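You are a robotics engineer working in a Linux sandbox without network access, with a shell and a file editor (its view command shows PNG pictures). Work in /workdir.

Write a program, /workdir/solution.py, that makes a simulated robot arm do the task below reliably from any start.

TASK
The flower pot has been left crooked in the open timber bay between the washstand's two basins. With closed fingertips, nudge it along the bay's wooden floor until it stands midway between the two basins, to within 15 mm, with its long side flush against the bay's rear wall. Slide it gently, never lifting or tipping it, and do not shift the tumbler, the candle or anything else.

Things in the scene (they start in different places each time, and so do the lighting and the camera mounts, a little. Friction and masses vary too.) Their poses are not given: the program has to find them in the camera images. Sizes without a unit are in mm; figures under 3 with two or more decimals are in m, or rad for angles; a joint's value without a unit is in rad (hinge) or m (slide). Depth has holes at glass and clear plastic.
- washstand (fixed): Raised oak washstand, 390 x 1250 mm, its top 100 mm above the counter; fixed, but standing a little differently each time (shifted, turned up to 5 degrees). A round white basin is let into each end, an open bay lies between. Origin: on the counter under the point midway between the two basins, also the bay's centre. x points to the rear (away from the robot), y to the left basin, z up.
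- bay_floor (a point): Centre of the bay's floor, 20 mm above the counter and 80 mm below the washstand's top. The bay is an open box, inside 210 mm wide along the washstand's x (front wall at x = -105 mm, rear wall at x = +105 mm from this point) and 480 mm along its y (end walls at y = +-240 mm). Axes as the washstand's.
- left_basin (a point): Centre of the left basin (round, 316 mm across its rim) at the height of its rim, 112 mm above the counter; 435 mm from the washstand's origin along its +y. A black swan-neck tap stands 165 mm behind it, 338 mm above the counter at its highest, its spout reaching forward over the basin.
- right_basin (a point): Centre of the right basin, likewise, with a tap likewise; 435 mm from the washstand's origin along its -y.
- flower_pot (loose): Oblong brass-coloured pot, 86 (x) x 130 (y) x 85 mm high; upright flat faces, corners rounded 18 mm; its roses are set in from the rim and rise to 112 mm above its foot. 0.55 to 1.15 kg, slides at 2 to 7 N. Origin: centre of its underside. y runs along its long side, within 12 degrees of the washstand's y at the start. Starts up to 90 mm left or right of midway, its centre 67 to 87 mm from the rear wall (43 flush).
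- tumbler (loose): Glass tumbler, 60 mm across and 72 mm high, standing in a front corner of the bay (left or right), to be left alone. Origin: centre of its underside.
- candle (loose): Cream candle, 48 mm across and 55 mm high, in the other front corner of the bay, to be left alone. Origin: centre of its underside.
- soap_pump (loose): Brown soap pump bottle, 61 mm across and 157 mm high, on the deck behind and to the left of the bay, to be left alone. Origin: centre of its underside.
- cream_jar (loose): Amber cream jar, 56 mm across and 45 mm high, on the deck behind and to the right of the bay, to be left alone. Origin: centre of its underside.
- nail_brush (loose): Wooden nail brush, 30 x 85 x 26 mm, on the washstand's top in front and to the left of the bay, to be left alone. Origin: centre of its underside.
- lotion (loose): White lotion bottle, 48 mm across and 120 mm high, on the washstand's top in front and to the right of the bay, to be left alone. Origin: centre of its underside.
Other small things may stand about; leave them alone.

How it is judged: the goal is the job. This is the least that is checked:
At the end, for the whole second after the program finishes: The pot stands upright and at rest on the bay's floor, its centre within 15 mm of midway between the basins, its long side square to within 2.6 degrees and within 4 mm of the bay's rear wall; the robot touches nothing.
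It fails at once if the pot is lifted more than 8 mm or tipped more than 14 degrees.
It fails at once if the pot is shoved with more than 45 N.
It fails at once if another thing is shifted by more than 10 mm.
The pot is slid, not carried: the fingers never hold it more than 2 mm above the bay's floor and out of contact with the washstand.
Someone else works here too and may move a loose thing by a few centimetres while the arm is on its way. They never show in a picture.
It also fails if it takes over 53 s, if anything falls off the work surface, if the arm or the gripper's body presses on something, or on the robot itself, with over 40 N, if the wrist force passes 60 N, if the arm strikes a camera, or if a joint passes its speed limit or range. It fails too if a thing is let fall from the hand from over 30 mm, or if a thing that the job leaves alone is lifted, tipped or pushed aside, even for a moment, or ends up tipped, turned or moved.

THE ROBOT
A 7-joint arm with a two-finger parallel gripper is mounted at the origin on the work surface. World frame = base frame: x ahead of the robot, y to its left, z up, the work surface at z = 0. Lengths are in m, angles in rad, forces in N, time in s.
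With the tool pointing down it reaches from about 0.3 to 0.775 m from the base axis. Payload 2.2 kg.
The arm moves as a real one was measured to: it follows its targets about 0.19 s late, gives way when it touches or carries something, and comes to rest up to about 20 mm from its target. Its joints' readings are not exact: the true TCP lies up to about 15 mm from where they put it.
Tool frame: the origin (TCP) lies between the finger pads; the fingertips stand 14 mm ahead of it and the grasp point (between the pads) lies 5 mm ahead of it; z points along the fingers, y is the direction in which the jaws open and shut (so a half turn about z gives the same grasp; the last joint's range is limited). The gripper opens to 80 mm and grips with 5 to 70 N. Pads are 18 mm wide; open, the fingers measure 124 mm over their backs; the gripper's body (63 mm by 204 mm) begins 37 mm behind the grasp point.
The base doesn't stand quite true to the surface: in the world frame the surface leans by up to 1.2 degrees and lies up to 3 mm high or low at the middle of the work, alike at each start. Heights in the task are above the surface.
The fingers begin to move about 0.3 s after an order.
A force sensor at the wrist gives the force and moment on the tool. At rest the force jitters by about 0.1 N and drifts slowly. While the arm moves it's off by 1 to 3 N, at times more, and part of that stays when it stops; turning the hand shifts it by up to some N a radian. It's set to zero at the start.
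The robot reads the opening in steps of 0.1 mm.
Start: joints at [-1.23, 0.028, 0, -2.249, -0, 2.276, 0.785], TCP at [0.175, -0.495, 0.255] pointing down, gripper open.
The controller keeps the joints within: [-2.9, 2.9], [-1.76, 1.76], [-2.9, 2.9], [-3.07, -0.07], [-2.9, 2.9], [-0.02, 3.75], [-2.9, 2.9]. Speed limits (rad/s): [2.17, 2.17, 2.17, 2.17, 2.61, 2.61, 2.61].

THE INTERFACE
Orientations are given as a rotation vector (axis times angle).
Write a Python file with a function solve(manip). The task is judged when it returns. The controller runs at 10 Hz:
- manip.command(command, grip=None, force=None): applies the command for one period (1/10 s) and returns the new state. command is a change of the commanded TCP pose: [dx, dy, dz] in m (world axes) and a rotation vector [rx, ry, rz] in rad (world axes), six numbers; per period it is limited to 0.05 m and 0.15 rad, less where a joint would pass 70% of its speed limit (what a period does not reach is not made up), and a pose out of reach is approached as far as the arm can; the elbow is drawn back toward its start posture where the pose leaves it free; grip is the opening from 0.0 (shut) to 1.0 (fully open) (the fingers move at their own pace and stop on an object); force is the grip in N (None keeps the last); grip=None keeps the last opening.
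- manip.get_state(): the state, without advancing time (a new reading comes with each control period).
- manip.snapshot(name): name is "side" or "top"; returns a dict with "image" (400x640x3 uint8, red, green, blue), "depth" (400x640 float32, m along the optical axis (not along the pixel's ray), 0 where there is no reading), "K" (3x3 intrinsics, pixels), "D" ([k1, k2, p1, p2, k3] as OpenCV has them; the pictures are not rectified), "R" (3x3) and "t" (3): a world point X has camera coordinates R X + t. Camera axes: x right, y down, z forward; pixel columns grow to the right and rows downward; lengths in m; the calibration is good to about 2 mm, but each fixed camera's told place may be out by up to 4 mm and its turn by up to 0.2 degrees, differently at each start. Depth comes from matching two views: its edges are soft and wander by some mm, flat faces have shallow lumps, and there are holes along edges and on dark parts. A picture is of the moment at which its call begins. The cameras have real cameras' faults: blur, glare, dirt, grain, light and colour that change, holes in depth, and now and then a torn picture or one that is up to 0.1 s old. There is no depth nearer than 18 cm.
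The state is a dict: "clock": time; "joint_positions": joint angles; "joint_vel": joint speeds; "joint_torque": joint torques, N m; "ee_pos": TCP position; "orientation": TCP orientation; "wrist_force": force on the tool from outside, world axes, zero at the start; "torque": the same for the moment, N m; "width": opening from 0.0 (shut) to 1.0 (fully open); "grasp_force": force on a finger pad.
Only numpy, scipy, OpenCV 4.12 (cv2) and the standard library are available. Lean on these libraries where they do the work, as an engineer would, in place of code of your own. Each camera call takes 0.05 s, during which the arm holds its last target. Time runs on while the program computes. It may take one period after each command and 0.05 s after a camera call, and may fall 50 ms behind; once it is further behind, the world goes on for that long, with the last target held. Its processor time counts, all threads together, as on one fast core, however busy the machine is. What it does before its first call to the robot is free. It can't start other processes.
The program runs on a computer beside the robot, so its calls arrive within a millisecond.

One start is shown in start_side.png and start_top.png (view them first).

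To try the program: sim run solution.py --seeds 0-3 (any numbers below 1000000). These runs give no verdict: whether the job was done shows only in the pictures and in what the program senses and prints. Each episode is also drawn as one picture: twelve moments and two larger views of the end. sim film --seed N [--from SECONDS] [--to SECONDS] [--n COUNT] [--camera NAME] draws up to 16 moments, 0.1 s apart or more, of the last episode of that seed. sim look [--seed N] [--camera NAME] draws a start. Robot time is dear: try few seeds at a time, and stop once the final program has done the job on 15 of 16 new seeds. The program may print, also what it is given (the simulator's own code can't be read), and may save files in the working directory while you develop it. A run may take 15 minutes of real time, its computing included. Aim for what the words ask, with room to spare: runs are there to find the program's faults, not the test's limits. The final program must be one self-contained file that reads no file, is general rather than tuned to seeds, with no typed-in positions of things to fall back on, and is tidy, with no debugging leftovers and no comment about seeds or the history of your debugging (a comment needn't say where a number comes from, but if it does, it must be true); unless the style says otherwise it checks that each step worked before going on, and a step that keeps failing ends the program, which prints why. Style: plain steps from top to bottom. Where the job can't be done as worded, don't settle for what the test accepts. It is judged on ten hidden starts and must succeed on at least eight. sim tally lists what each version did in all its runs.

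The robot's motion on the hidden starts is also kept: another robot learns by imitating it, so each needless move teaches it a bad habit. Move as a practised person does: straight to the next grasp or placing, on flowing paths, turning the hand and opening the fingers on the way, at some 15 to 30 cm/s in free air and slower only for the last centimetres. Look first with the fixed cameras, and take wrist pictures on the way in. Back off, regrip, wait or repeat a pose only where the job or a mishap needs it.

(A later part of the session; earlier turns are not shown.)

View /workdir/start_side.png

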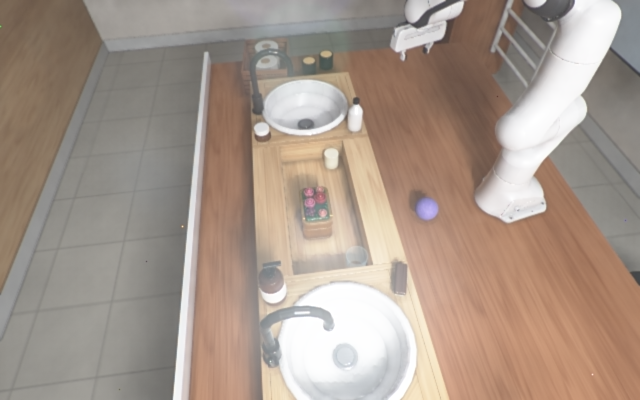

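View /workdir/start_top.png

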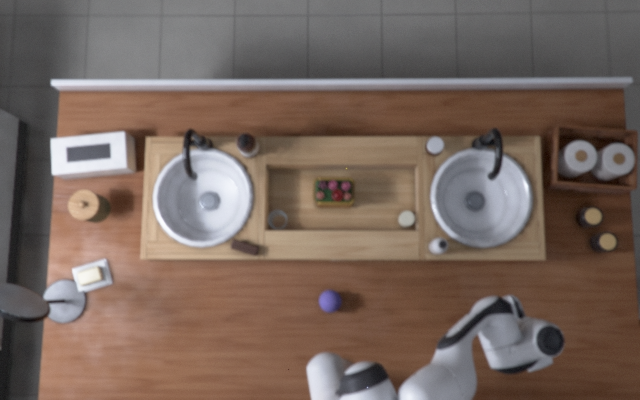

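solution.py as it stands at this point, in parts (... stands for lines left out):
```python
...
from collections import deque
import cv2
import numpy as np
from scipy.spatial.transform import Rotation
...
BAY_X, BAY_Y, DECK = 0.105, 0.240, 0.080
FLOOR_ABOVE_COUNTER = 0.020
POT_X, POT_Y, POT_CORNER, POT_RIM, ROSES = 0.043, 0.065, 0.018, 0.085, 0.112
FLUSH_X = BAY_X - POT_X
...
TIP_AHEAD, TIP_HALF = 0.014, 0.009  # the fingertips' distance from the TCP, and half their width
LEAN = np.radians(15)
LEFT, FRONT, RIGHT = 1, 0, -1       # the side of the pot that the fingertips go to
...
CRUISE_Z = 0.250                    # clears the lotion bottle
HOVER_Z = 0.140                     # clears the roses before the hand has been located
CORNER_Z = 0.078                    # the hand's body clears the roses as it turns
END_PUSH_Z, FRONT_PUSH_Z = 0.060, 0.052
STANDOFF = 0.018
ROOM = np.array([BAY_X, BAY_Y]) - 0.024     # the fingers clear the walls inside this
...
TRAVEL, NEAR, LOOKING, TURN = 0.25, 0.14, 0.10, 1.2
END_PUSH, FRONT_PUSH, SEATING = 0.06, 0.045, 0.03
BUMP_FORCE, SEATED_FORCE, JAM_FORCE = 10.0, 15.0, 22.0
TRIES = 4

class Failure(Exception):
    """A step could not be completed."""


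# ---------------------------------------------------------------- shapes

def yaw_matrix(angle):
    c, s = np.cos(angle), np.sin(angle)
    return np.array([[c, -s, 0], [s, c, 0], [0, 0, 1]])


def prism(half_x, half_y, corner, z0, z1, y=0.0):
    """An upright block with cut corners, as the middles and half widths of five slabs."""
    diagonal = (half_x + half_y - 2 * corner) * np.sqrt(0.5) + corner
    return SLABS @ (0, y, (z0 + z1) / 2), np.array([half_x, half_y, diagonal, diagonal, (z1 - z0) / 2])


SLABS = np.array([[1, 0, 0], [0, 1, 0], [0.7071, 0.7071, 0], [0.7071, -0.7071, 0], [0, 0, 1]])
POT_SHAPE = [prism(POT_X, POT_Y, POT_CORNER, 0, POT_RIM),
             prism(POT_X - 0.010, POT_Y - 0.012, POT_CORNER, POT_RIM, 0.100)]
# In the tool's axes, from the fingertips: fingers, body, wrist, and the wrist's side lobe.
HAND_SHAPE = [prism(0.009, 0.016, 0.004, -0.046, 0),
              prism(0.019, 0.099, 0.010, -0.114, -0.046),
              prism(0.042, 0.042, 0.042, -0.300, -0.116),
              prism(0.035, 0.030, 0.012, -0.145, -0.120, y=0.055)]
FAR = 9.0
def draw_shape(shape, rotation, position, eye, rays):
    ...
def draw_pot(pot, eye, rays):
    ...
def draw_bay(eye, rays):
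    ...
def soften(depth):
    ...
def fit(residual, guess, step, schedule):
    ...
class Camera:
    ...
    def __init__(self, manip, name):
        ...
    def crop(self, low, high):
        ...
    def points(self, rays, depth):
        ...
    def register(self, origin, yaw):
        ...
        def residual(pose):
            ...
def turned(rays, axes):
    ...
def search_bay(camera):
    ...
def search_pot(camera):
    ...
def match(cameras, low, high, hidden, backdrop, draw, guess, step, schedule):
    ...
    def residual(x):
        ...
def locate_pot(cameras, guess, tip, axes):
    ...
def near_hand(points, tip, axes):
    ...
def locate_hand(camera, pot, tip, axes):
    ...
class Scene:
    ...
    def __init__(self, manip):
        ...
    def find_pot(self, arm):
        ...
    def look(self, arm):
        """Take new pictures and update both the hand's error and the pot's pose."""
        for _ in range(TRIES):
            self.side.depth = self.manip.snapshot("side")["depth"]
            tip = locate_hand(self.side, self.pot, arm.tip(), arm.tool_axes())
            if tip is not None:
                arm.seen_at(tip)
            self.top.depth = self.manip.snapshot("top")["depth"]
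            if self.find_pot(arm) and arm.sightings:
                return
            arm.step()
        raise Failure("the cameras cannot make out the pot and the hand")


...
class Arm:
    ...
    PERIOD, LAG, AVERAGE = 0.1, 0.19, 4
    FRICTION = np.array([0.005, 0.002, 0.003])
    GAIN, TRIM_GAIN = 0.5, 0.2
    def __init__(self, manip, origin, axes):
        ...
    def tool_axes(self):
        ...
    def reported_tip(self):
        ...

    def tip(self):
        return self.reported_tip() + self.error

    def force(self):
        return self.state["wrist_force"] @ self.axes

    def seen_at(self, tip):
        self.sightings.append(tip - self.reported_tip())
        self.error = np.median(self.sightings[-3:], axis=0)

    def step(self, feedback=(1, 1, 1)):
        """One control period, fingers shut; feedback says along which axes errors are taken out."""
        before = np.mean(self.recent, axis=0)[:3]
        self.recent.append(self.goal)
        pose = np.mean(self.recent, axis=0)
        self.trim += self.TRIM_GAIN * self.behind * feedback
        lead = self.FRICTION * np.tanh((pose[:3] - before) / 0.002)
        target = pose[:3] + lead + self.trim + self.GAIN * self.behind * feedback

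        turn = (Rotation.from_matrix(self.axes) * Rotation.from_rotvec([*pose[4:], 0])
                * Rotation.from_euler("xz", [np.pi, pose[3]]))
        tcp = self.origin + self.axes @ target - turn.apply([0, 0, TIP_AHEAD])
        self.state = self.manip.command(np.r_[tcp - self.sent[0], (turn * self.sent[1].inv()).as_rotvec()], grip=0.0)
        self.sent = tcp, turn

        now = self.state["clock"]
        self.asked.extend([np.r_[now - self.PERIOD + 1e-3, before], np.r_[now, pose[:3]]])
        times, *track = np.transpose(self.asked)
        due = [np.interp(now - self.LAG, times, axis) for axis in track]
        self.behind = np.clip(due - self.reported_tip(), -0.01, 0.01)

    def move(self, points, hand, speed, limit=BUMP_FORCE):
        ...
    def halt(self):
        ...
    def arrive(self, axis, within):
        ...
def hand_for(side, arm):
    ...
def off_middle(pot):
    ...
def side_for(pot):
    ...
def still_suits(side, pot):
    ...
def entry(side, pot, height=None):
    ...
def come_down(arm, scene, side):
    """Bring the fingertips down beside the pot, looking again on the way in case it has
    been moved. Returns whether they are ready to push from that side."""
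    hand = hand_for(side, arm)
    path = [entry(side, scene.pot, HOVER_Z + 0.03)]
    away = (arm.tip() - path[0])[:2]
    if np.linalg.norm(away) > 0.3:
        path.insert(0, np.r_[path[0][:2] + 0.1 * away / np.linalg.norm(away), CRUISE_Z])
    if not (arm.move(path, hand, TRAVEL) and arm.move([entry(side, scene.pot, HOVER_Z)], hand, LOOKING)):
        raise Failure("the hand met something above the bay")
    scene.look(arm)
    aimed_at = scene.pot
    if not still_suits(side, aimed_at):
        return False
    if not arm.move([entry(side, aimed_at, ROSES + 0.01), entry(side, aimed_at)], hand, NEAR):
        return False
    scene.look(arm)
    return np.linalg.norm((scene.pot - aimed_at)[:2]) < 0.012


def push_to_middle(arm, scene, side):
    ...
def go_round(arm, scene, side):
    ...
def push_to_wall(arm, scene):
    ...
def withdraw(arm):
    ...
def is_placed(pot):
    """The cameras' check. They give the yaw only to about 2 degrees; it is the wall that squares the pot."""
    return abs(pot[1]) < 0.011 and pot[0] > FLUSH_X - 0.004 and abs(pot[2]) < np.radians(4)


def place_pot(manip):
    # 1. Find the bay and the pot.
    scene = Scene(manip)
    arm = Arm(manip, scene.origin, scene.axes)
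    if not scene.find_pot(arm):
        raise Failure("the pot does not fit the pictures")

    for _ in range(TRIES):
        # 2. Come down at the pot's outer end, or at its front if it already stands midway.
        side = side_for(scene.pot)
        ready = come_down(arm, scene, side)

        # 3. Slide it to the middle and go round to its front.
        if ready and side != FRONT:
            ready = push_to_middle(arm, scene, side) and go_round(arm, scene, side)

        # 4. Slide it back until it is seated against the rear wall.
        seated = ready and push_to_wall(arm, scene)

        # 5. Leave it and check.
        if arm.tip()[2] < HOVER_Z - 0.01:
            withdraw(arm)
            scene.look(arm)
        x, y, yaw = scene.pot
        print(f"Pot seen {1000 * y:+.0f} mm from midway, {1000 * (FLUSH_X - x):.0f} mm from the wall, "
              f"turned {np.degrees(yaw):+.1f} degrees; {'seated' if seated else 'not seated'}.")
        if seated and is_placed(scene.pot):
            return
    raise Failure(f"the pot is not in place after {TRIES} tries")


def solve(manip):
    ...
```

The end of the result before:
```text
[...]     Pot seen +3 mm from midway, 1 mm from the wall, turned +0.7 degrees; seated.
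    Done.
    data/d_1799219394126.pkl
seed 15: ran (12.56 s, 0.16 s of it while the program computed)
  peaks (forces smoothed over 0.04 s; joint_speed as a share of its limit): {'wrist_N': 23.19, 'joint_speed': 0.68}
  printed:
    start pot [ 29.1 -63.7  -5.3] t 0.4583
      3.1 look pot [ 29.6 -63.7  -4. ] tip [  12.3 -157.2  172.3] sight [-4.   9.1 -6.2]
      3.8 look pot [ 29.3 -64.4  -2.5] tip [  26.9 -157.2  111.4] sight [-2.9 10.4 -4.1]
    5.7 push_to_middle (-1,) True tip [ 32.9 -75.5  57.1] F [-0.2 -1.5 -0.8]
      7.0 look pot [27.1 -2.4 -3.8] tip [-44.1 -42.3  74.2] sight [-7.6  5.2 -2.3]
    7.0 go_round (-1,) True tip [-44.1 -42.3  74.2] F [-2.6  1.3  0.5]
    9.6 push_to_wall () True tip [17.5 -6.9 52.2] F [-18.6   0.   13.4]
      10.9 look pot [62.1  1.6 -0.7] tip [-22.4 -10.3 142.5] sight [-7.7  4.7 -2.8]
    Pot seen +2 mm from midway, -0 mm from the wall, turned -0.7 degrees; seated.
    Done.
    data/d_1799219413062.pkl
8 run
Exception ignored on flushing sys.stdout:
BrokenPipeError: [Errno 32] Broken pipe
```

```bash
cd /workdir; cat > chk2.py <<'E'
import sys
files=sys.argv[1:]; sys.argv=sys.argv[:1]
src=open('chk.py').read().split('rows=[]')[0]; exec(src)
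xs2=np.arange(.112,.012,-.001); ys2=np.arange(.075,-.075,-.001); ref={}; ims=[]; res=[]; zoom=[]
for f in files:
    L=pickle.load(open(f,'rb')); sc=Scene(M(L['first'])); out=[]
    for n,c in(('top',sc.top),('side',sc.side)):
        im=rect(L['end'][n],c,.102,xs2,ys2).astype(np.float32)+10
        g=np.log(im[...,2]/im[...,1])+np.log(im[...,0]/im[...,1])
        m=np.zeros(g.shape,np.uint8); m[18:82,22:128]=1
        ref.setdefault(n,g)
        W=np.eye(2,3,dtype=np.float32); _,W=cv2.findTransformECC(g[18:82,22:128].copy(),ref[n],W+np.float32([[0,0,22],[0,0,18]]),cv2.MOTION_EUCLIDEAN,(3,100,1e-6),None,3)
        out.append(np.degrees(np.arctan2(W[1,0],W[0,0])))
    res.append(out+[np.degrees(L['looks'][-1][3][2])])
    a,b=[np.mean([s['image'] for s in L[k]['top']],0)[100:290,130:560,::-1] for k in('first','end')]
    ims.append(np.clip(abs(a/np.median(a,(0,1))-b/np.median(b,(0,1)))*400,0,255).astype(np.uint8))
    zoom.append(rect(L['end']['side'],sc.side,.083,np.arange(.125,.005,-.0005),np.arange(.1075,-.1075,-.0005))[:,:430])
res=np.array(res); res[:,:2]-=np.median(res[:,:2],0)
for f,r in zip(files,res): print(f,'colour yaw top/side (about median), depth yaw',r)
ims=[np.vstack([a,b]) for a,b in zip(ims,zoom)]
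while len(ims)%4: ims.append(0*ims[0])
cv2.imwrite('v.png',np.vstack([np.hstack(ims[i:i+4]) for i in range(0,len(ims),4)]))
E
python3 chk2.py data/d_17992193* data/d_17992194* data/d_17992190* data/d_17992189*
```

View /workdir/v.png

```text
data/d_1799219324077.pkl colour yaw top/side (about median), depth yaw [ 0.5 -0.  -2.4]
data/d_1799219324942.pkl colour yaw top/side (about median), depth yaw [-0.7 -0.2 -2.6]
data/d_1799219327246.pkl colour yaw top/side (about median), depth yaw [ 0.2 -0.1 -0.4]
data/d_1799219330655.pkl colour yaw top/side (about median), depth yaw [-0.1  0.6  1.2]
data/d_1799219394126.pkl colour yaw top/side (about median), depth yaw [ 0.1 -0.3  0.7]
data/d_1799219401900.pkl colour yaw top/side (about median), depth yaw [-0.1 -0.4  2.1]
data/d_1799219409960.pkl colour yaw top/side (about median), depth yaw [-0.2  0.1  0.7]
data/d_1799219413062.pkl colour yaw top/side (about median), depth yaw [-0.6  0.3 -0.7]
data/d_1799219008870.pkl colour yaw top/side (about median), depth yaw [-0.2 -0.3 -0.3]
data/d_1799219011724.pkl colour yaw top/side (about median), depth yaw [0.3 0.2 0.4]
data/d_1799219014707.pkl colour yaw top/side (about median), depth yaw [ 0.4 -0.1 -0.5]
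data/d_1799219016011.pkl colour yaw top/side (about median), depth yaw [0.6 0.  0.1]
data/d_1799219044394.pkl colour yaw top/side (about median), depth yaw [ 1.1  0.1 -1.6]
data/d_1799219049622.pkl colour yaw top/side (about median), depth yaw [ 0.1  0.4 -1.4]
data/d_1799218907824.pkl colour yaw top/side (about median), depth yaw [-0.1  0.1 -2.1]
data/d_1799218909673.pkl colour yaw top/side (about median), depth yaw [-0.1 -0.2  0.7]
```

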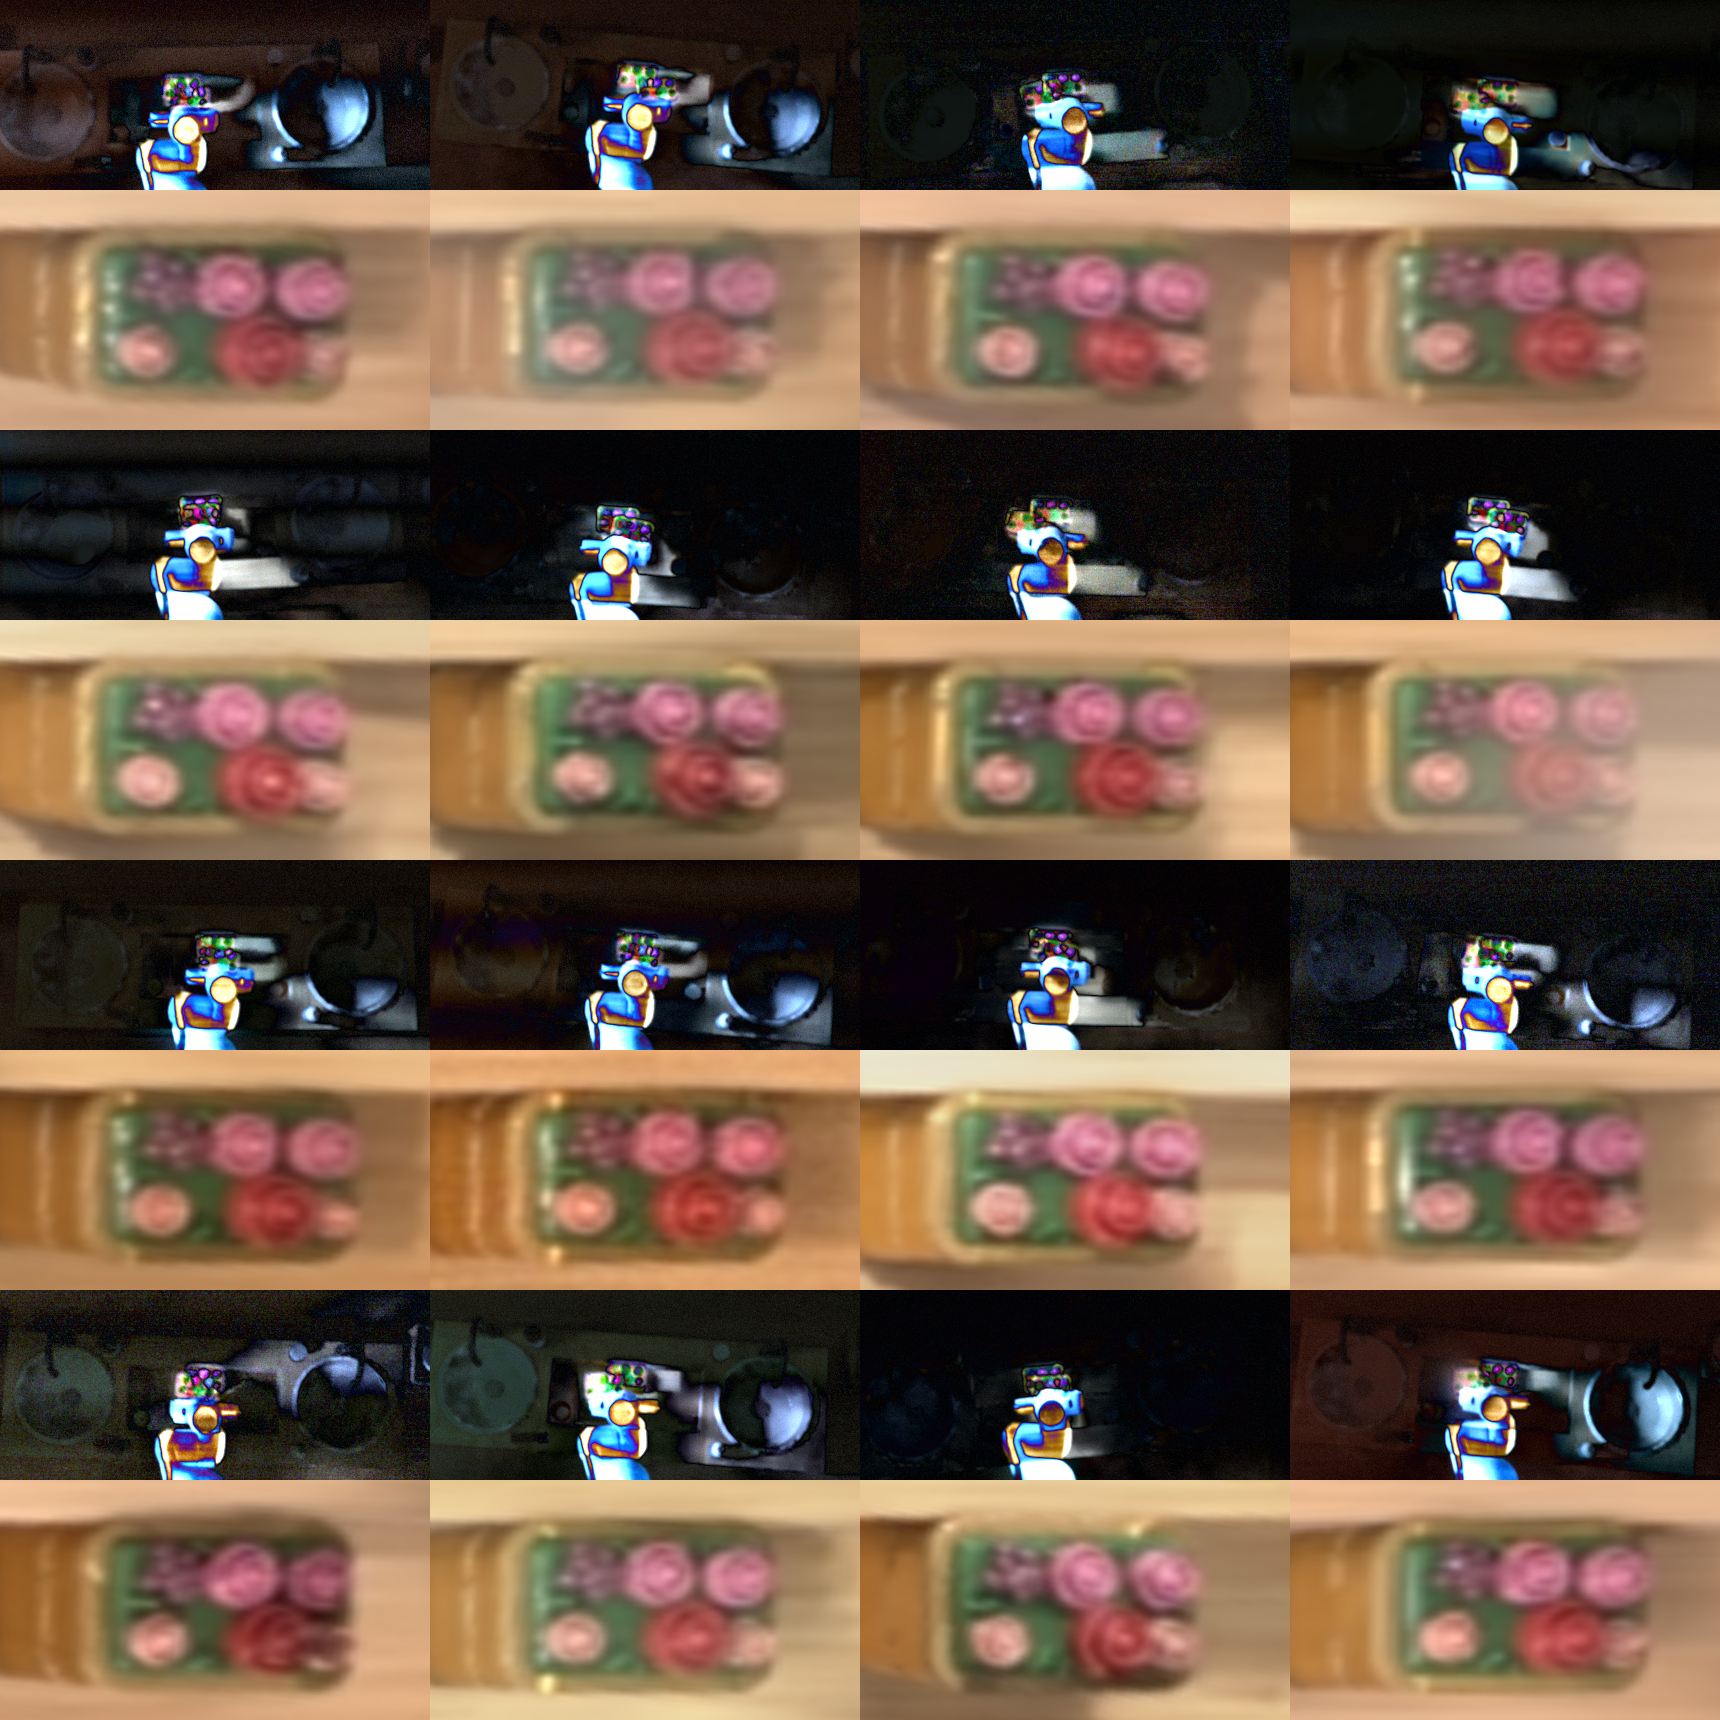

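```bash
cd /workdir; python3 - <<'E'
s=open('solution.py').read()
def rep(a,b):
    global s
    assert s.count(a)==1,a
    s=s.replace(a,b)
rep("if self.find_pot(arm) and arm.sightings:","if self.find_pot(arm) and arm.is_located():")
rep('''    def seen_at(self, tip):
''','''    def seen_at(self, tip):
        """Take in where a camera saw the fingertips; the median keeps out a late picture.""" 
'''.replace('""" \n','"""\n'))
rep('''    def step(self, feed''','''    def is_located(self):
        return bool(self.sightings) and abs(self.sightings[-1] - self.error).max() < 0.006

    def step(self, feed''')
rep("HOVER_Z + 0.03","HOVER_Z + 0.04")
rep("np.radians(4)","np.radians(4.5)")
sl='SLABS = np.array([[1, 0, 0], [0, 1, 0], [0.7071, 0.7071, 0], [0.7071, -0.7071, 0], [0, 0, 1]])\n'
rep(sl,""); rep("FAR = 9.0\n","")
rep("shapes\n\ndef yaw_matrix","shapes\n\n"+sl+"FAR = 9.0\n\n\ndef yaw_matrix")
rep("# 5. Leave it and check.","# 5. Leave it and check. If a step was cut short, start over from where the pot now stands.")
open('solution.py','w').write(s)
E
cat solution.py; python3 -m pyflakes solution.py
```

```text
"""Nudge the flower pot to the middle of the bay, flush against its rear wall.

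Everything is planned in the bay frame: origin at the centre of the bay's floor,
x to the rear, y to the left, z up. The bay, the pot and the hand are found by
drawing their shapes as the depth cameras would see them and fitting the drawing
to the pictures, so the errors of the camera mounts and of the joints drop out.
"""
from collections import deque

import cv2
import numpy as np
from scipy.spatial.transform import Rotation

# The scene (m). X and Y are half sizes; heights are above the bay's floor.
BAY_X, BAY_Y, DECK = 0.105, 0.240, 0.080
FLOOR_ABOVE_COUNTER = 0.020
POT_X, POT_Y, POT_CORNER, POT_RIM, ROSES = 0.043, 0.065, 0.018, 0.085, 0.112
FLUSH_X = BAY_X - POT_X

# The hand. It leans away from the pot with its flat side to it, so that its body
# stays above the deck and clear of the roses while the fingertips push low down.
TIP_AHEAD, TIP_HALF = 0.014, 0.009  # the fingertips' distance from the TCP, and half their width
LEAN = np.radians(15)
LEFT, FRONT, RIGHT = 1, 0, -1       # the side of the pot that the fingertips go to

# Heights of the fingertips, and their gap to the pot before a push.
CRUISE_Z = 0.250                    # clears the lotion bottle
HOVER_Z = 0.140                     # clears the roses before the hand has been located
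CORNER_Z = 0.078                    # the hand's body clears the roses as it turns
END_PUSH_Z, FRONT_PUSH_Z = 0.060, 0.052
STANDOFF = 0.018
ROOM = np.array([BAY_X, BAY_Y]) - 0.024     # the fingers clear the walls inside this

# Speeds (m/s, rad/s) and forces (N).
TRAVEL, NEAR, LOOKING, TURN = 0.25, 0.14, 0.10, 1.2
END_PUSH, FRONT_PUSH, SEATING = 0.06, 0.045, 0.03
BUMP_FORCE, SEATED_FORCE, JAM_FORCE = 10.0, 15.0, 22.0

TRIES = 4


class Failure(Exception):
    """A step could not be completed."""


# ---------------------------------------------------------------- shapes

SLABS = np.array([[1, 0, 0], [0, 1, 0], [0.7071, 0.7071, 0], [0.7071, -0.7071, 0], [0, 0, 1]])
FAR = 9.0


def yaw_matrix(angle):
    c, s = np.cos(angle), np.sin(angle)
    return np.array([[c, -s, 0], [s, c, 0], [0, 0, 1]])


def prism(half_x, half_y, corner, z0, z1, y=0.0):
    """An upright block with cut corners, as the middles and half widths of five slabs."""
    diagonal = (half_x + half_y - 2 * corner) * np.sqrt(0.5) + corner
    return SLABS @ (0, y, (z0 + z1) / 2), np.array([half_x, half_y, diagonal, diagonal, (z1 - z0) / 2])


POT_SHAPE = [prism(POT_X, POT_Y, POT_CORNER, 0, POT_RIM),
             prism(POT_X - 0.010, POT_Y - 0.012, POT_CORNER, POT_RIM, 0.100)]
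# In the tool's axes, from the fingertips: fingers, body, wrist, and the wrist's side lobe.
HAND_SHAPE = [prism(0.009, 0.016, 0.004, -0.046, 0),
              prism(0.019, 0.099, 0.010, -0.114, -0.046),
              prism(0.042, 0.042, 0.042, -0.300, -0.116),
              prism(0.035, 0.030, 0.012, -0.145, -0.120, y=0.055)]


def draw_shape(shape, rotation, position, eye, rays):
    """The depth at which each ray meets the shape, FAR where it misses."""
    normals = SLABS @ rotation.T
    slope = 1 / (normals.astype(np.float32) @ rays.reshape(3, -1) + 1e-9)
    depth = FAR
    for middles, halves in shape:
        middle = (middles + normals @ (position - eye)).astype(np.float32)[:, None] * slope
        half = halves.astype(np.float32)[:, None] * abs(slope)
        enter, leave = (middle - half).max(0), (middle + half).min(0)
        depth = np.where(enter < leave, np.minimum(enter, depth), depth)
    return depth.reshape(rays.shape[1:])


def draw_pot(pot, eye, rays):
    return draw_shape(POT_SHAPE, yaw_matrix(pot[2]), np.r_[pot[:2], 0], eye, rays)


def draw_bay(eye, rays):
    """The depth at which each ray meets the deck or the inside of the empty bay."""
    x, y, z = eye.astype(np.float32)
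    dx, dy, dz = rays + 1e-9
    deck = (DECK - z) / dz
    walls = np.minimum((np.copysign(BAY_X, dx) - x) / dx, (np.copysign(BAY_Y, dy) - y) / dy)
    inside = (abs(x + deck * dx) < BAY_X) & (abs(y + deck * dy) < BAY_Y)
    return np.where(inside, np.minimum(-z / dz, walls), deck)


def soften(depth):
    """Blur a drawing as the cameras blur their depth edges."""
    return cv2.GaussianBlur(depth.astype(np.float32), (7, 7), 1.5)


def fit(residual, guess, step, schedule):
    """Robust Gauss-Newton. Drawings change pixel by pixel, so slopes are taken over
    wide steps, which shrink as the schedule says."""
    x = np.array(guess, float)
    for scale in schedule:
        steps = scale * np.array(step)
        r = residual(x)
        slopes = np.array([residual(x + s) - residual(x - s) for s in np.diag(steps)]) / 2
        weighted = slopes / (1 + (r / (0.015 * scale)) ** 2)
        x -= steps * np.linalg.solve(weighted @ slopes.T + 1e-4 * np.eye(len(x)), weighted @ r)
    return x


# ---------------------------------------------------------------- seeing

class Camera:
    """A fixed camera. Its eye and rays are in the world frame until register() has
    found the bay, and in the bay frame after that."""

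    def __init__(self, manip, name):
        self.name = name
        shots = [manip.snapshot(name) for _ in range(3)]
        self.depth = np.median([shot["depth"] for shot in shots], axis=0)
        self.K, self.R = shots[0]["K"], shots[0]["R"]
        self.eye = -self.R.T @ shots[0]["t"]
        height, width = self.depth.shape
        flat, _ = cv2.initInverseRectificationMap(self.K, np.asarray(shots[0]["D"]), None, np.eye(3),
                                                  (width, height), cv2.CV_32FC2)
        self.rays = turned(np.array([flat[..., 0], flat[..., 1], np.ones_like(self.depth)]), self.R)

    def crop(self, low, high):
        """The rays and depths in the window that shows the box from low to high."""
        corners = np.array(np.meshgrid(*zip(low, high))).reshape(3, -1).T
        u, v, w = self.K @ self.R @ (corners - self.eye).T
        rows, cols = (slice(max(int(a.min()), 0), int(a.max()) + 1) for a in (v / w, u / w))
        return self.rays[:, rows, cols].copy(), self.depth[rows, cols]

    def points(self, rays, depth):
        return np.moveaxis(rays * depth, 0, -1) + self.eye

    def register(self, origin, yaw):
        """Fit the bay from a rough pose; returns its origin and rotation vector as seen from here."""
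        reach = np.array([BAY_X + 0.05, BAY_Y + 0.035, 0])
        rays, depth = self.crop(origin - reach + (0, 0, DECK), origin + reach + (0, 0, DECK))
        at_deck = self.points(rays, (origin[2] + DECK - self.eye[2]) / rays[2])
        used = (depth > 0) & (abs((at_deck - origin) @ yaw_matrix(yaw))[..., :2] < reach[:2]).all(-1)

        def residual(pose):
            axes = Rotation.from_rotvec(pose[3:]).as_matrix()
            return (soften(draw_bay((self.eye - pose[:3]) @ axes, turned(rays, axes))) - depth)[used]

        pose = fit(residual, np.r_[origin, 0, 0, yaw], [0.002] * 3 + [0.01] * 3, (3, 2, 1, 1, 1))
        if np.mean(abs(residual(pose)) < 0.015) < 0.6:
            raise Failure(f"the bay does not fit the {self.name} camera's picture")
        axes = Rotation.from_rotvec(pose[3:]).as_matrix()
        self.eye, self.rays, self.R = (self.eye - pose[:3]) @ axes, turned(self.rays, axes), self.R @ axes
        return pose


def turned(rays, axes):
    """The rays, expressed in other axes."""
    return np.tensordot(axes.T.astype(np.float32), rays, 1)


def search_bay(camera):
    """Rough origin and yaw of the bay: a low oblong in a raised deck, in the arm's reach."""
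    cell, corner, size = 0.005, np.array([0.15, -0.6]), (160, 240)
    points = camera.points(camera.rays, camera.depth)[camera.depth > 0]
    cells = np.floor((points[:, :2] - corner) / cell).astype(int)
    keep = ((cells >= 0) & (cells < size)).all(1)
    height = points[keep, 2] - FLOOR_ABOVE_COUNTER
    raised = np.zeros(size, np.float32)
    raised[tuple(cells[keep].T)] = np.where(height < DECK / 2, -1, height < DECK + 0.03)
    half = np.array([42, 58])
    grid = np.moveaxis(np.indices(2 * half + 1), 0, -1) - half
    matches = []
    for yaw in np.radians(np.arange(-8, 9, 2)):
        away = abs(cell * grid @ yaw_matrix(yaw)[:2, :2])
        template = np.where((away < (BAY_X, BAY_Y)).all(-1), -1, (away < (0.19, 0.27)).all(-1))
        _, score, _, (j, i) = cv2.minMaxLoc(cv2.matchTemplate(raised, template.astype(np.float32), cv2.TM_CCORR))
        matches.append((score, i, j, yaw))
    _, i, j, yaw = max(matches)
    return np.r_[corner + cell * (half + (i, j) + 0.5), FLOOR_ABOVE_COUNTER], yaw


def search_pot(camera):
    """Rough pose of the pot, the only thing in the bay that stands higher than the deck."""
    rays, depth = camera.crop((-BAY_X, -BAY_Y, DECK), (BAY_X, BAY_Y, ROSES))
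    points = camera.points(rays, depth)[depth > 0]
    top = points[(abs(points - (0, 0, 0.1)) < (BAY_X - 0.015, BAY_Y - 0.015, 0.02)).all(1)]
    if len(top) < 200:
        raise Failure("there is no pot in the bay")
    return np.r_[np.median(top[:, :2], axis=0), 0]


def match(cameras, low, high, hidden, backdrop, draw, guess, step, schedule):
    """Fit draw(x, eye, rays) in front of backdrop(eye, rays) to the cameras' pictures of a box,
    leaving out the points that are hidden(). Returns x and the number of pixels that bear it out,
    or 0 if too many contradict it."""
    views = []
    for camera in cameras:
        rays, depth = camera.crop(low, high)
        blocked = cv2.dilate(np.uint8((depth > 0) & hidden(camera.points(rays, depth))), np.ones((5, 5)))
        used = (depth > 0) & (blocked == 0)
        views.append((camera.eye, rays, backdrop(camera.eye, rays), used, depth[used]))

    def residual(x):
        return np.concatenate([soften(np.minimum(back, draw(x, eye, rays)))[used] - seen
                               for eye, rays, back, used, seen in views])

    x = fit(residual, guess, step, schedule)
    on_shape = np.concatenate([(draw(x, eye, rays) < back)[used] for eye, rays, back, used, _ in views])
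    agree = np.sum(abs(residual(x)[on_shape]) < 0.025)
    return x, agree if agree > 0.7 * on_shape.sum() else 0


def locate_pot(cameras, guess, tip, axes):
    """The pot's (x, y, yaw) near a guess, or None; the hand is at tip with the given axes."""
    centre, reach = np.r_[guess[:2], 0], np.array([POT_X + 0.05, POT_Y + 0.05, 0])
    pot, support = match(
        cameras, centre - reach + (0, 0, 0.03), centre + reach + (0, 0, POT_RIM),
        hidden=lambda points: (points[..., 2] > ROSES + 0.01) | near_hand(points, tip, axes),
        backdrop=draw_bay, draw=draw_pot,
        guess=guess, step=(0.002, 0.002, 0.04), schedule=(6, 6, 4, 3, 2, 1, 1, 1))
    return pot if support > 500 else None


def near_hand(points, tip, axes):
    x, y, z = np.moveaxis((points - tip) @ axes, -1, 0)
    return np.where(z < -0.04, (abs(x) < 0.026) & (abs(y) < 0.11), (abs(x) < 0.015) & (abs(y) < 0.03) & (z < 0.01))


def locate_hand(camera, pot, tip, axes):
    """Where the fingertips really are, near tip, or None."""
    body, reach = tip - 0.08 * axes[:, 2], abs(axes) @ (0.04, 0.115, 0.05)
    found, support = match(
        [camera], body - reach, body + reach,
        hidden=lambda points: (points - tip) @ axes[:, 2] < -0.17,
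        backdrop=lambda eye, rays: np.minimum(draw_bay(eye, rays), draw_pot(pot, eye, rays)),
        draw=lambda position, eye, rays: draw_shape(HAND_SHAPE, axes, position, eye, rays),
        guess=tip, step=(0.002, 0.002, 0.002), schedule=(4, 2, 1.5, 1, 1))
    return found if support > 400 else None


class Scene:
    """What the fixed cameras know: the bay's place in the world, and the pot's in the bay."""

    def __init__(self, manip):
        self.manip = manip
        self.cameras = self.side, self.top = Camera(manip, "side"), Camera(manip, "top")
        origin, yaw = search_bay(self.top)
        pose = np.mean([camera.register(origin, yaw) for camera in self.cameras], axis=0)
        self.origin, self.axes = pose[:3], Rotation.from_rotvec(pose[3:]).as_matrix()
        self.pot = search_pot(self.top)

    def find_pot(self, arm):
        """Update the pot's pose from the pictures last taken; returns whether it was seen."""
        pot = locate_pot(self.cameras, self.pot, arm.tip(), arm.tool_axes())
        if pot is not None:
            self.pot = pot
        return pot is not None

    def look(self, arm):
        """Take new pictures and update both the hand's error and the pot's pose."""
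        for _ in range(TRIES):
            self.side.depth = self.manip.snapshot("side")["depth"]
            tip = locate_hand(self.side, self.pot, arm.tip(), arm.tool_axes())
            if tip is not None:
                arm.seen_at(tip)
            self.top.depth = self.manip.snapshot("top")["depth"]
            if self.find_pot(arm) and arm.is_located():
                return
            arm.step()
        raise Failure("the cameras cannot make out the pot and the hand")


# ---------------------------------------------------------------- moving

class Arm:
    """Steers the fingertips in the bay frame. A pose is (x, y, z, yaw, lean about x, lean about y).

    The goal runs along straight legs and the arm follows its moving average, so one leg
    flows into the next. The target leads a little in the direction of travel to overcome
    the joints' friction, and feedback on the tracking error takes out the rest."""

    PERIOD, LAG, AVERAGE = 0.1, 0.19, 4
    FRICTION = np.array([0.005, 0.002, 0.003])
    GAIN, TRIM_GAIN = 0.5, 0.2

    def __init__(self, manip, origin, axes):
        self.manip, self.origin, self.axes = manip, origin, axes
        self.state = manip.get_state()
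        self.sent = self.state["ee_pos"], Rotation.from_rotvec(self.state["orientation"])
        self.sightings, self.error, self.trim = [], np.zeros(3), np.zeros(3)
        tool = self.tool_axes()
        self.goal = np.r_[self.tip(), np.arctan2(tool[1, 0], tool[0, 0]), tool[1, 2], -tool[0, 2]]
        self.recent = deque([self.goal], self.AVERAGE)
        self.halt()

    def tool_axes(self):
        return self.axes.T @ Rotation.from_rotvec(self.state["orientation"]).as_matrix()

    def reported_tip(self):
        return (self.state["ee_pos"] - self.origin) @ self.axes + TIP_AHEAD * self.tool_axes()[:, 2]

    def tip(self):
        return self.reported_tip() + self.error

    def force(self):
        return self.state["wrist_force"] @ self.axes

    def seen_at(self, tip):
        """Take in where a camera saw the fingertips; the median keeps out a late picture."""
        self.sightings.append(tip - self.reported_tip())
        self.error = np.median(self.sightings[-3:], axis=0)

    def is_located(self):
        return bool(self.sightings) and abs(self.sightings[-1] - self.error).max() < 0.006

    def step(self, feedback=(1, 1, 1)):
        """One control period, fingers shut; feedback says along which axes errors are taken out."""
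        before = np.mean(self.recent, axis=0)[:3]
        self.recent.append(self.goal)
        pose = np.mean(self.recent, axis=0)
        self.trim += self.TRIM_GAIN * self.behind * feedback
        lead = self.FRICTION * np.tanh((pose[:3] - before) / 0.002)
        target = pose[:3] + lead + self.trim + self.GAIN * self.behind * feedback

        turn = (Rotation.from_matrix(self.axes) * Rotation.from_rotvec([*pose[4:], 0])
                * Rotation.from_euler("xz", [np.pi, pose[3]]))
        tcp = self.origin + self.axes @ target - turn.apply([0, 0, TIP_AHEAD])
        self.state = self.manip.command(np.r_[tcp - self.sent[0], (turn * self.sent[1].inv()).as_rotvec()], grip=0.0)
        self.sent = tcp, turn

        now = self.state["clock"]
        self.asked.extend([np.r_[now - self.PERIOD + 1e-3, before], np.r_[now, pose[:3]]])
        times, *track = np.transpose(self.asked)
        due = [np.interp(now - self.LAG, times, axis) for axis in track]
        self.behind = np.clip(due - self.reported_tip(), -0.01, 0.01)

    def move(self, points, hand, speed, limit=BUMP_FORCE):
        """Run the goal through the points while turning to hand = (yaw, lean x, lean y).
        Returns False, having stopped, if the wrist force changes by more than the limit."""
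        path = np.vstack([self.goal[:3], np.array(points) - self.error])
        along = np.r_[0, np.cumsum(np.linalg.norm(np.diff(path, axis=0), axis=1) + 1e-9)]
        start, calm = self.goal[3:], self.force()
        steps = max(round(max(along[-1] / speed, np.linalg.norm(hand - start) / TURN) / self.PERIOD), 1)
        for share in np.arange(1, steps + 1) / steps:
            position = [np.interp(share * along[-1], along, axis) for axis in path.T]
            self.goal = np.r_[position, start + share * (hand - start)]
            self.step()
            if np.linalg.norm(self.force() - calm) > limit:
                self.halt()
                return False
        return True

    def halt(self):
        """Drop what is left of the path, stop pushing and stay where the fingertips are."""
        self.goal = np.r_[self.reported_tip(), np.mean(self.recent, axis=0)[3:]]
        self.recent.extend([self.goal] * self.AVERAGE)
        self.asked, self.behind = deque(maxlen=8), np.zeros(3)
        self.trim[:2] = 0

    def arrive(self, axis, within):
        """Let the fingertips catch up with the goal along one axis."""
        for _ in range(12):
            if abs(self.goal[axis] - self.reported_tip()[axis]) < within:
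                break
            self.step()


# ---------------------------------------------------------------- the job

def hand_for(side, arm):
    """Yaw and lean for a push. At either end the yaw is a quarter turn to the left; going
    round to the front, it winds on from the left end and back from the right end.
    This keeps the last joint in range."""
    if side != FRONT:
        return np.array([np.pi / 2, -side * LEAN, 0])
    yaw, lean_x, _ = arm.goal[3:]
    wind_on = lean_x < -LEAN / 2 or yaw > 0.75 * np.pi
    return np.array([np.pi if wind_on else 0, 0, -LEAN])


def off_middle(pot):
    """The y at which the pot ends up when squared from the front: that of its front face."""
    return pot[1] - POT_X * np.sin(pot[2])


def side_for(pot):
    return FRONT if abs(off_middle(pot)) < 0.007 else int(np.sign(off_middle(pot)))


def still_suits(side, pot):
    """Like side_for, with some slack so that the cameras' noise does not change the plan."""
    return abs(off_middle(pot)) < 0.011 if side == FRONT else side * off_middle(pot) > 0.003


def entry(side, pot, height=None):
    """Where the fingertips stand just before a push, or that spot at another height."""
    x, y, yaw = pot
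    if side == FRONT:
        # Pushing toward the end that lags behind turns the pot square as it slides.
        along = np.clip(0.11 * yaw, -0.022, 0.022)
        face, outward = pot[:2] + yaw_matrix(yaw)[:2, :2] @ (-POT_X, along), np.array([-1, 0])
    else:
        face, outward = np.array([x, y + side * POT_Y / np.cos(yaw)]), np.array([0, side])
    spot = np.clip(face + outward * (TIP_HALF + STANDOFF), -ROOM, ROOM)
    if (spot - face) @ outward < TIP_HALF + 0.003:
        raise Failure("there is no room for the fingers between the pot and the wall")
    return np.r_[spot, height or (FRONT_PUSH_Z if side == FRONT else END_PUSH_Z)]


def come_down(arm, scene, side):
    """Bring the fingertips down beside the pot, looking again on the way in case it has
    been moved. Returns whether they are ready to push from that side."""
    hand = hand_for(side, arm)
    path = [entry(side, scene.pot, HOVER_Z + 0.04)]
    away = (arm.tip() - path[0])[:2]
    if np.linalg.norm(away) > 0.3:
        path.insert(0, np.r_[path[0][:2] + 0.1 * away / np.linalg.norm(away), CRUISE_Z])
    if not (arm.move(path, hand, TRAVEL) and arm.move([entry(side, scene.pot, HOVER_Z)], hand, LOOKING)):
        raise Failure("the hand met something above the bay")
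    scene.look(arm)
    aimed_at = scene.pot
    if not still_suits(side, aimed_at):
        return False
    if not arm.move([entry(side, aimed_at, ROSES + 0.01), entry(side, aimed_at)], hand, NEAR):
        return False
    scene.look(arm)
    return np.linalg.norm((scene.pot - aimed_at)[:2]) < 0.012


def push_to_middle(arm, scene, side):
    """Push the pot's end, in line with its centre, until it stands midway. Returns whether it slid freely."""
    x, y, yaw = scene.pot
    # The flat fingertips take out much of the yaw on a long push. Following the end as it
    # swings rearward keeps the pot from drifting toward the front wall.
    yaw_after = yaw * max(0, 1 - abs(y) / 0.07)
    swing = POT_Y * side * (np.sin(yaw) - np.sin(yaw_after))
    stop = np.array([x + max(swing, 0), POT_X * np.sin(yaw_after) + side * (POT_Y + TIP_HALF), END_PUSH_Z])
    if not arm.move([entry(side, scene.pot), stop], hand_for(side, arm), END_PUSH, JAM_FORCE):
        return False
    arm.arrive(1, 0.003)
    scene.pot = np.array([stop[0] - swing, stop[1] - side * (POT_Y + TIP_HALF), yaw_after])
    return True


def go_round(arm, scene, side):
    """Go round the pot's corner from its end to its front. Returns whether it is ready to be pushed home."""
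    x, y, _ = scene.pot
    front = entry(FRONT, scene.pot)
    path = [(x - 0.01, y + side * (POT_Y + 0.033), CORNER_Z),
            (front[0] + 0.015, y + side * (POT_Y + 0.028), CORNER_Z),
            (front[0], y + side * (POT_Y - 0.012), CORNER_Z),
            front]
    if not arm.move(path, hand_for(FRONT, arm), NEAR, JAM_FORCE):
        return False
    scene.look(arm)
    return still_suits(FRONT, scene.pot)


def push_to_wall(arm, scene):
    """Push the pot's front until the rear wall has squared it and pushes back. Returns whether it did."""
    pot, calm = scene.pot, arm.force()
    start = entry(FRONT, pot)
    most = 0.25 * max(FLUSH_X - pot[0], 0)      # how far the fingertips can steer it without slipping
    steer = np.clip(-off_middle(pot), -most, most)
    home_x = FLUSH_X - POT_X - TIP_HALF
    touch = start + (STANDOFF - 0.005, 0, 0)
    near_home = (max(home_x - 0.004, touch[0]), start[1] + steer, FRONT_PUSH_Z)
    arm.move([start, touch, near_home], hand_for(FRONT, arm), FRONT_PUSH, SEATED_FORCE)
    scene.pot = np.array([FLUSH_X, off_middle(pot) + steer, 0])

    # The arm is left free to give way sideways while the pot pivots on the wall.
    for _ in range(round(0.05 / SEATING / arm.PERIOD)):
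        if calm[0] - arm.force()[0] > SEATED_FORCE:
            return arm.tip()[0] > home_x - 0.004
        arm.goal = arm.goal + np.r_[SEATING * arm.PERIOD, np.zeros(5)]
        arm.step(feedback=(0, 0, 1))
    return False


def withdraw(arm):
    """Back the fingertips off the pot, the way the hand leans, and lift them out of the bay."""
    arm.halt()
    tip, hand = arm.tip(), arm.goal[3:]
    back = np.array([hand[2], -hand[1]]) / LEAN * STANDOFF
    arm.move([np.r_[np.clip(tip[:2] + back, -ROOM, ROOM), tip[2] + 0.003]], hand, END_PUSH, np.inf)
    arm.move([np.r_[np.clip(tip[:2] + 2 * back, -ROOM, ROOM), HOVER_Z]], hand, NEAR, np.inf)
    arm.arrive(2, 0.003)


def is_placed(pot):
    """The cameras' check. They give the yaw only to about 2 degrees; it is the wall that squares the pot."""
    return abs(pot[1]) < 0.011 and pot[0] > FLUSH_X - 0.004 and abs(pot[2]) < np.radians(4.5)


def place_pot(manip):
    # 1. Find the bay and the pot.
    scene = Scene(manip)
    arm = Arm(manip, scene.origin, scene.axes)
    if not scene.find_pot(arm):
        raise Failure("the pot does not fit the pictures")

    for _ in range(TRIES):
        # 2. Come down at the pot's outer end, or at its front if it already stands midway.
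        side = side_for(scene.pot)
        ready = come_down(arm, scene, side)

        # 3. Slide it to the middle and go round to its front.
        if ready and side != FRONT:
            ready = push_to_middle(arm, scene, side) and go_round(arm, scene, side)

        # 4. Slide it back until it is seated against the rear wall.
        seated = ready and push_to_wall(arm, scene)

        # 5. Leave it and check. If a step was cut short, start over from where the pot now stands.
        if arm.tip()[2] < HOVER_Z - 0.01:
            withdraw(arm)
            scene.look(arm)
        x, y, yaw = scene.pot
        print(f"Pot seen {1000 * y:+.0f} mm from midway, {1000 * (FLUSH_X - x):.0f} mm from the wall, "
              f"turned {np.degrees(yaw):+.1f} degrees; {'seated' if seated else 'not seated'}.")
        if seated and is_placed(scene.pot):
            return
    raise Failure(f"the pot is not in place after {TRIES} tries")


def solve(manip):
    try:
        place_pot(manip)
        print("Done.")
    except Failure as reason:
        print(f"Stopped: {reason}.")
```

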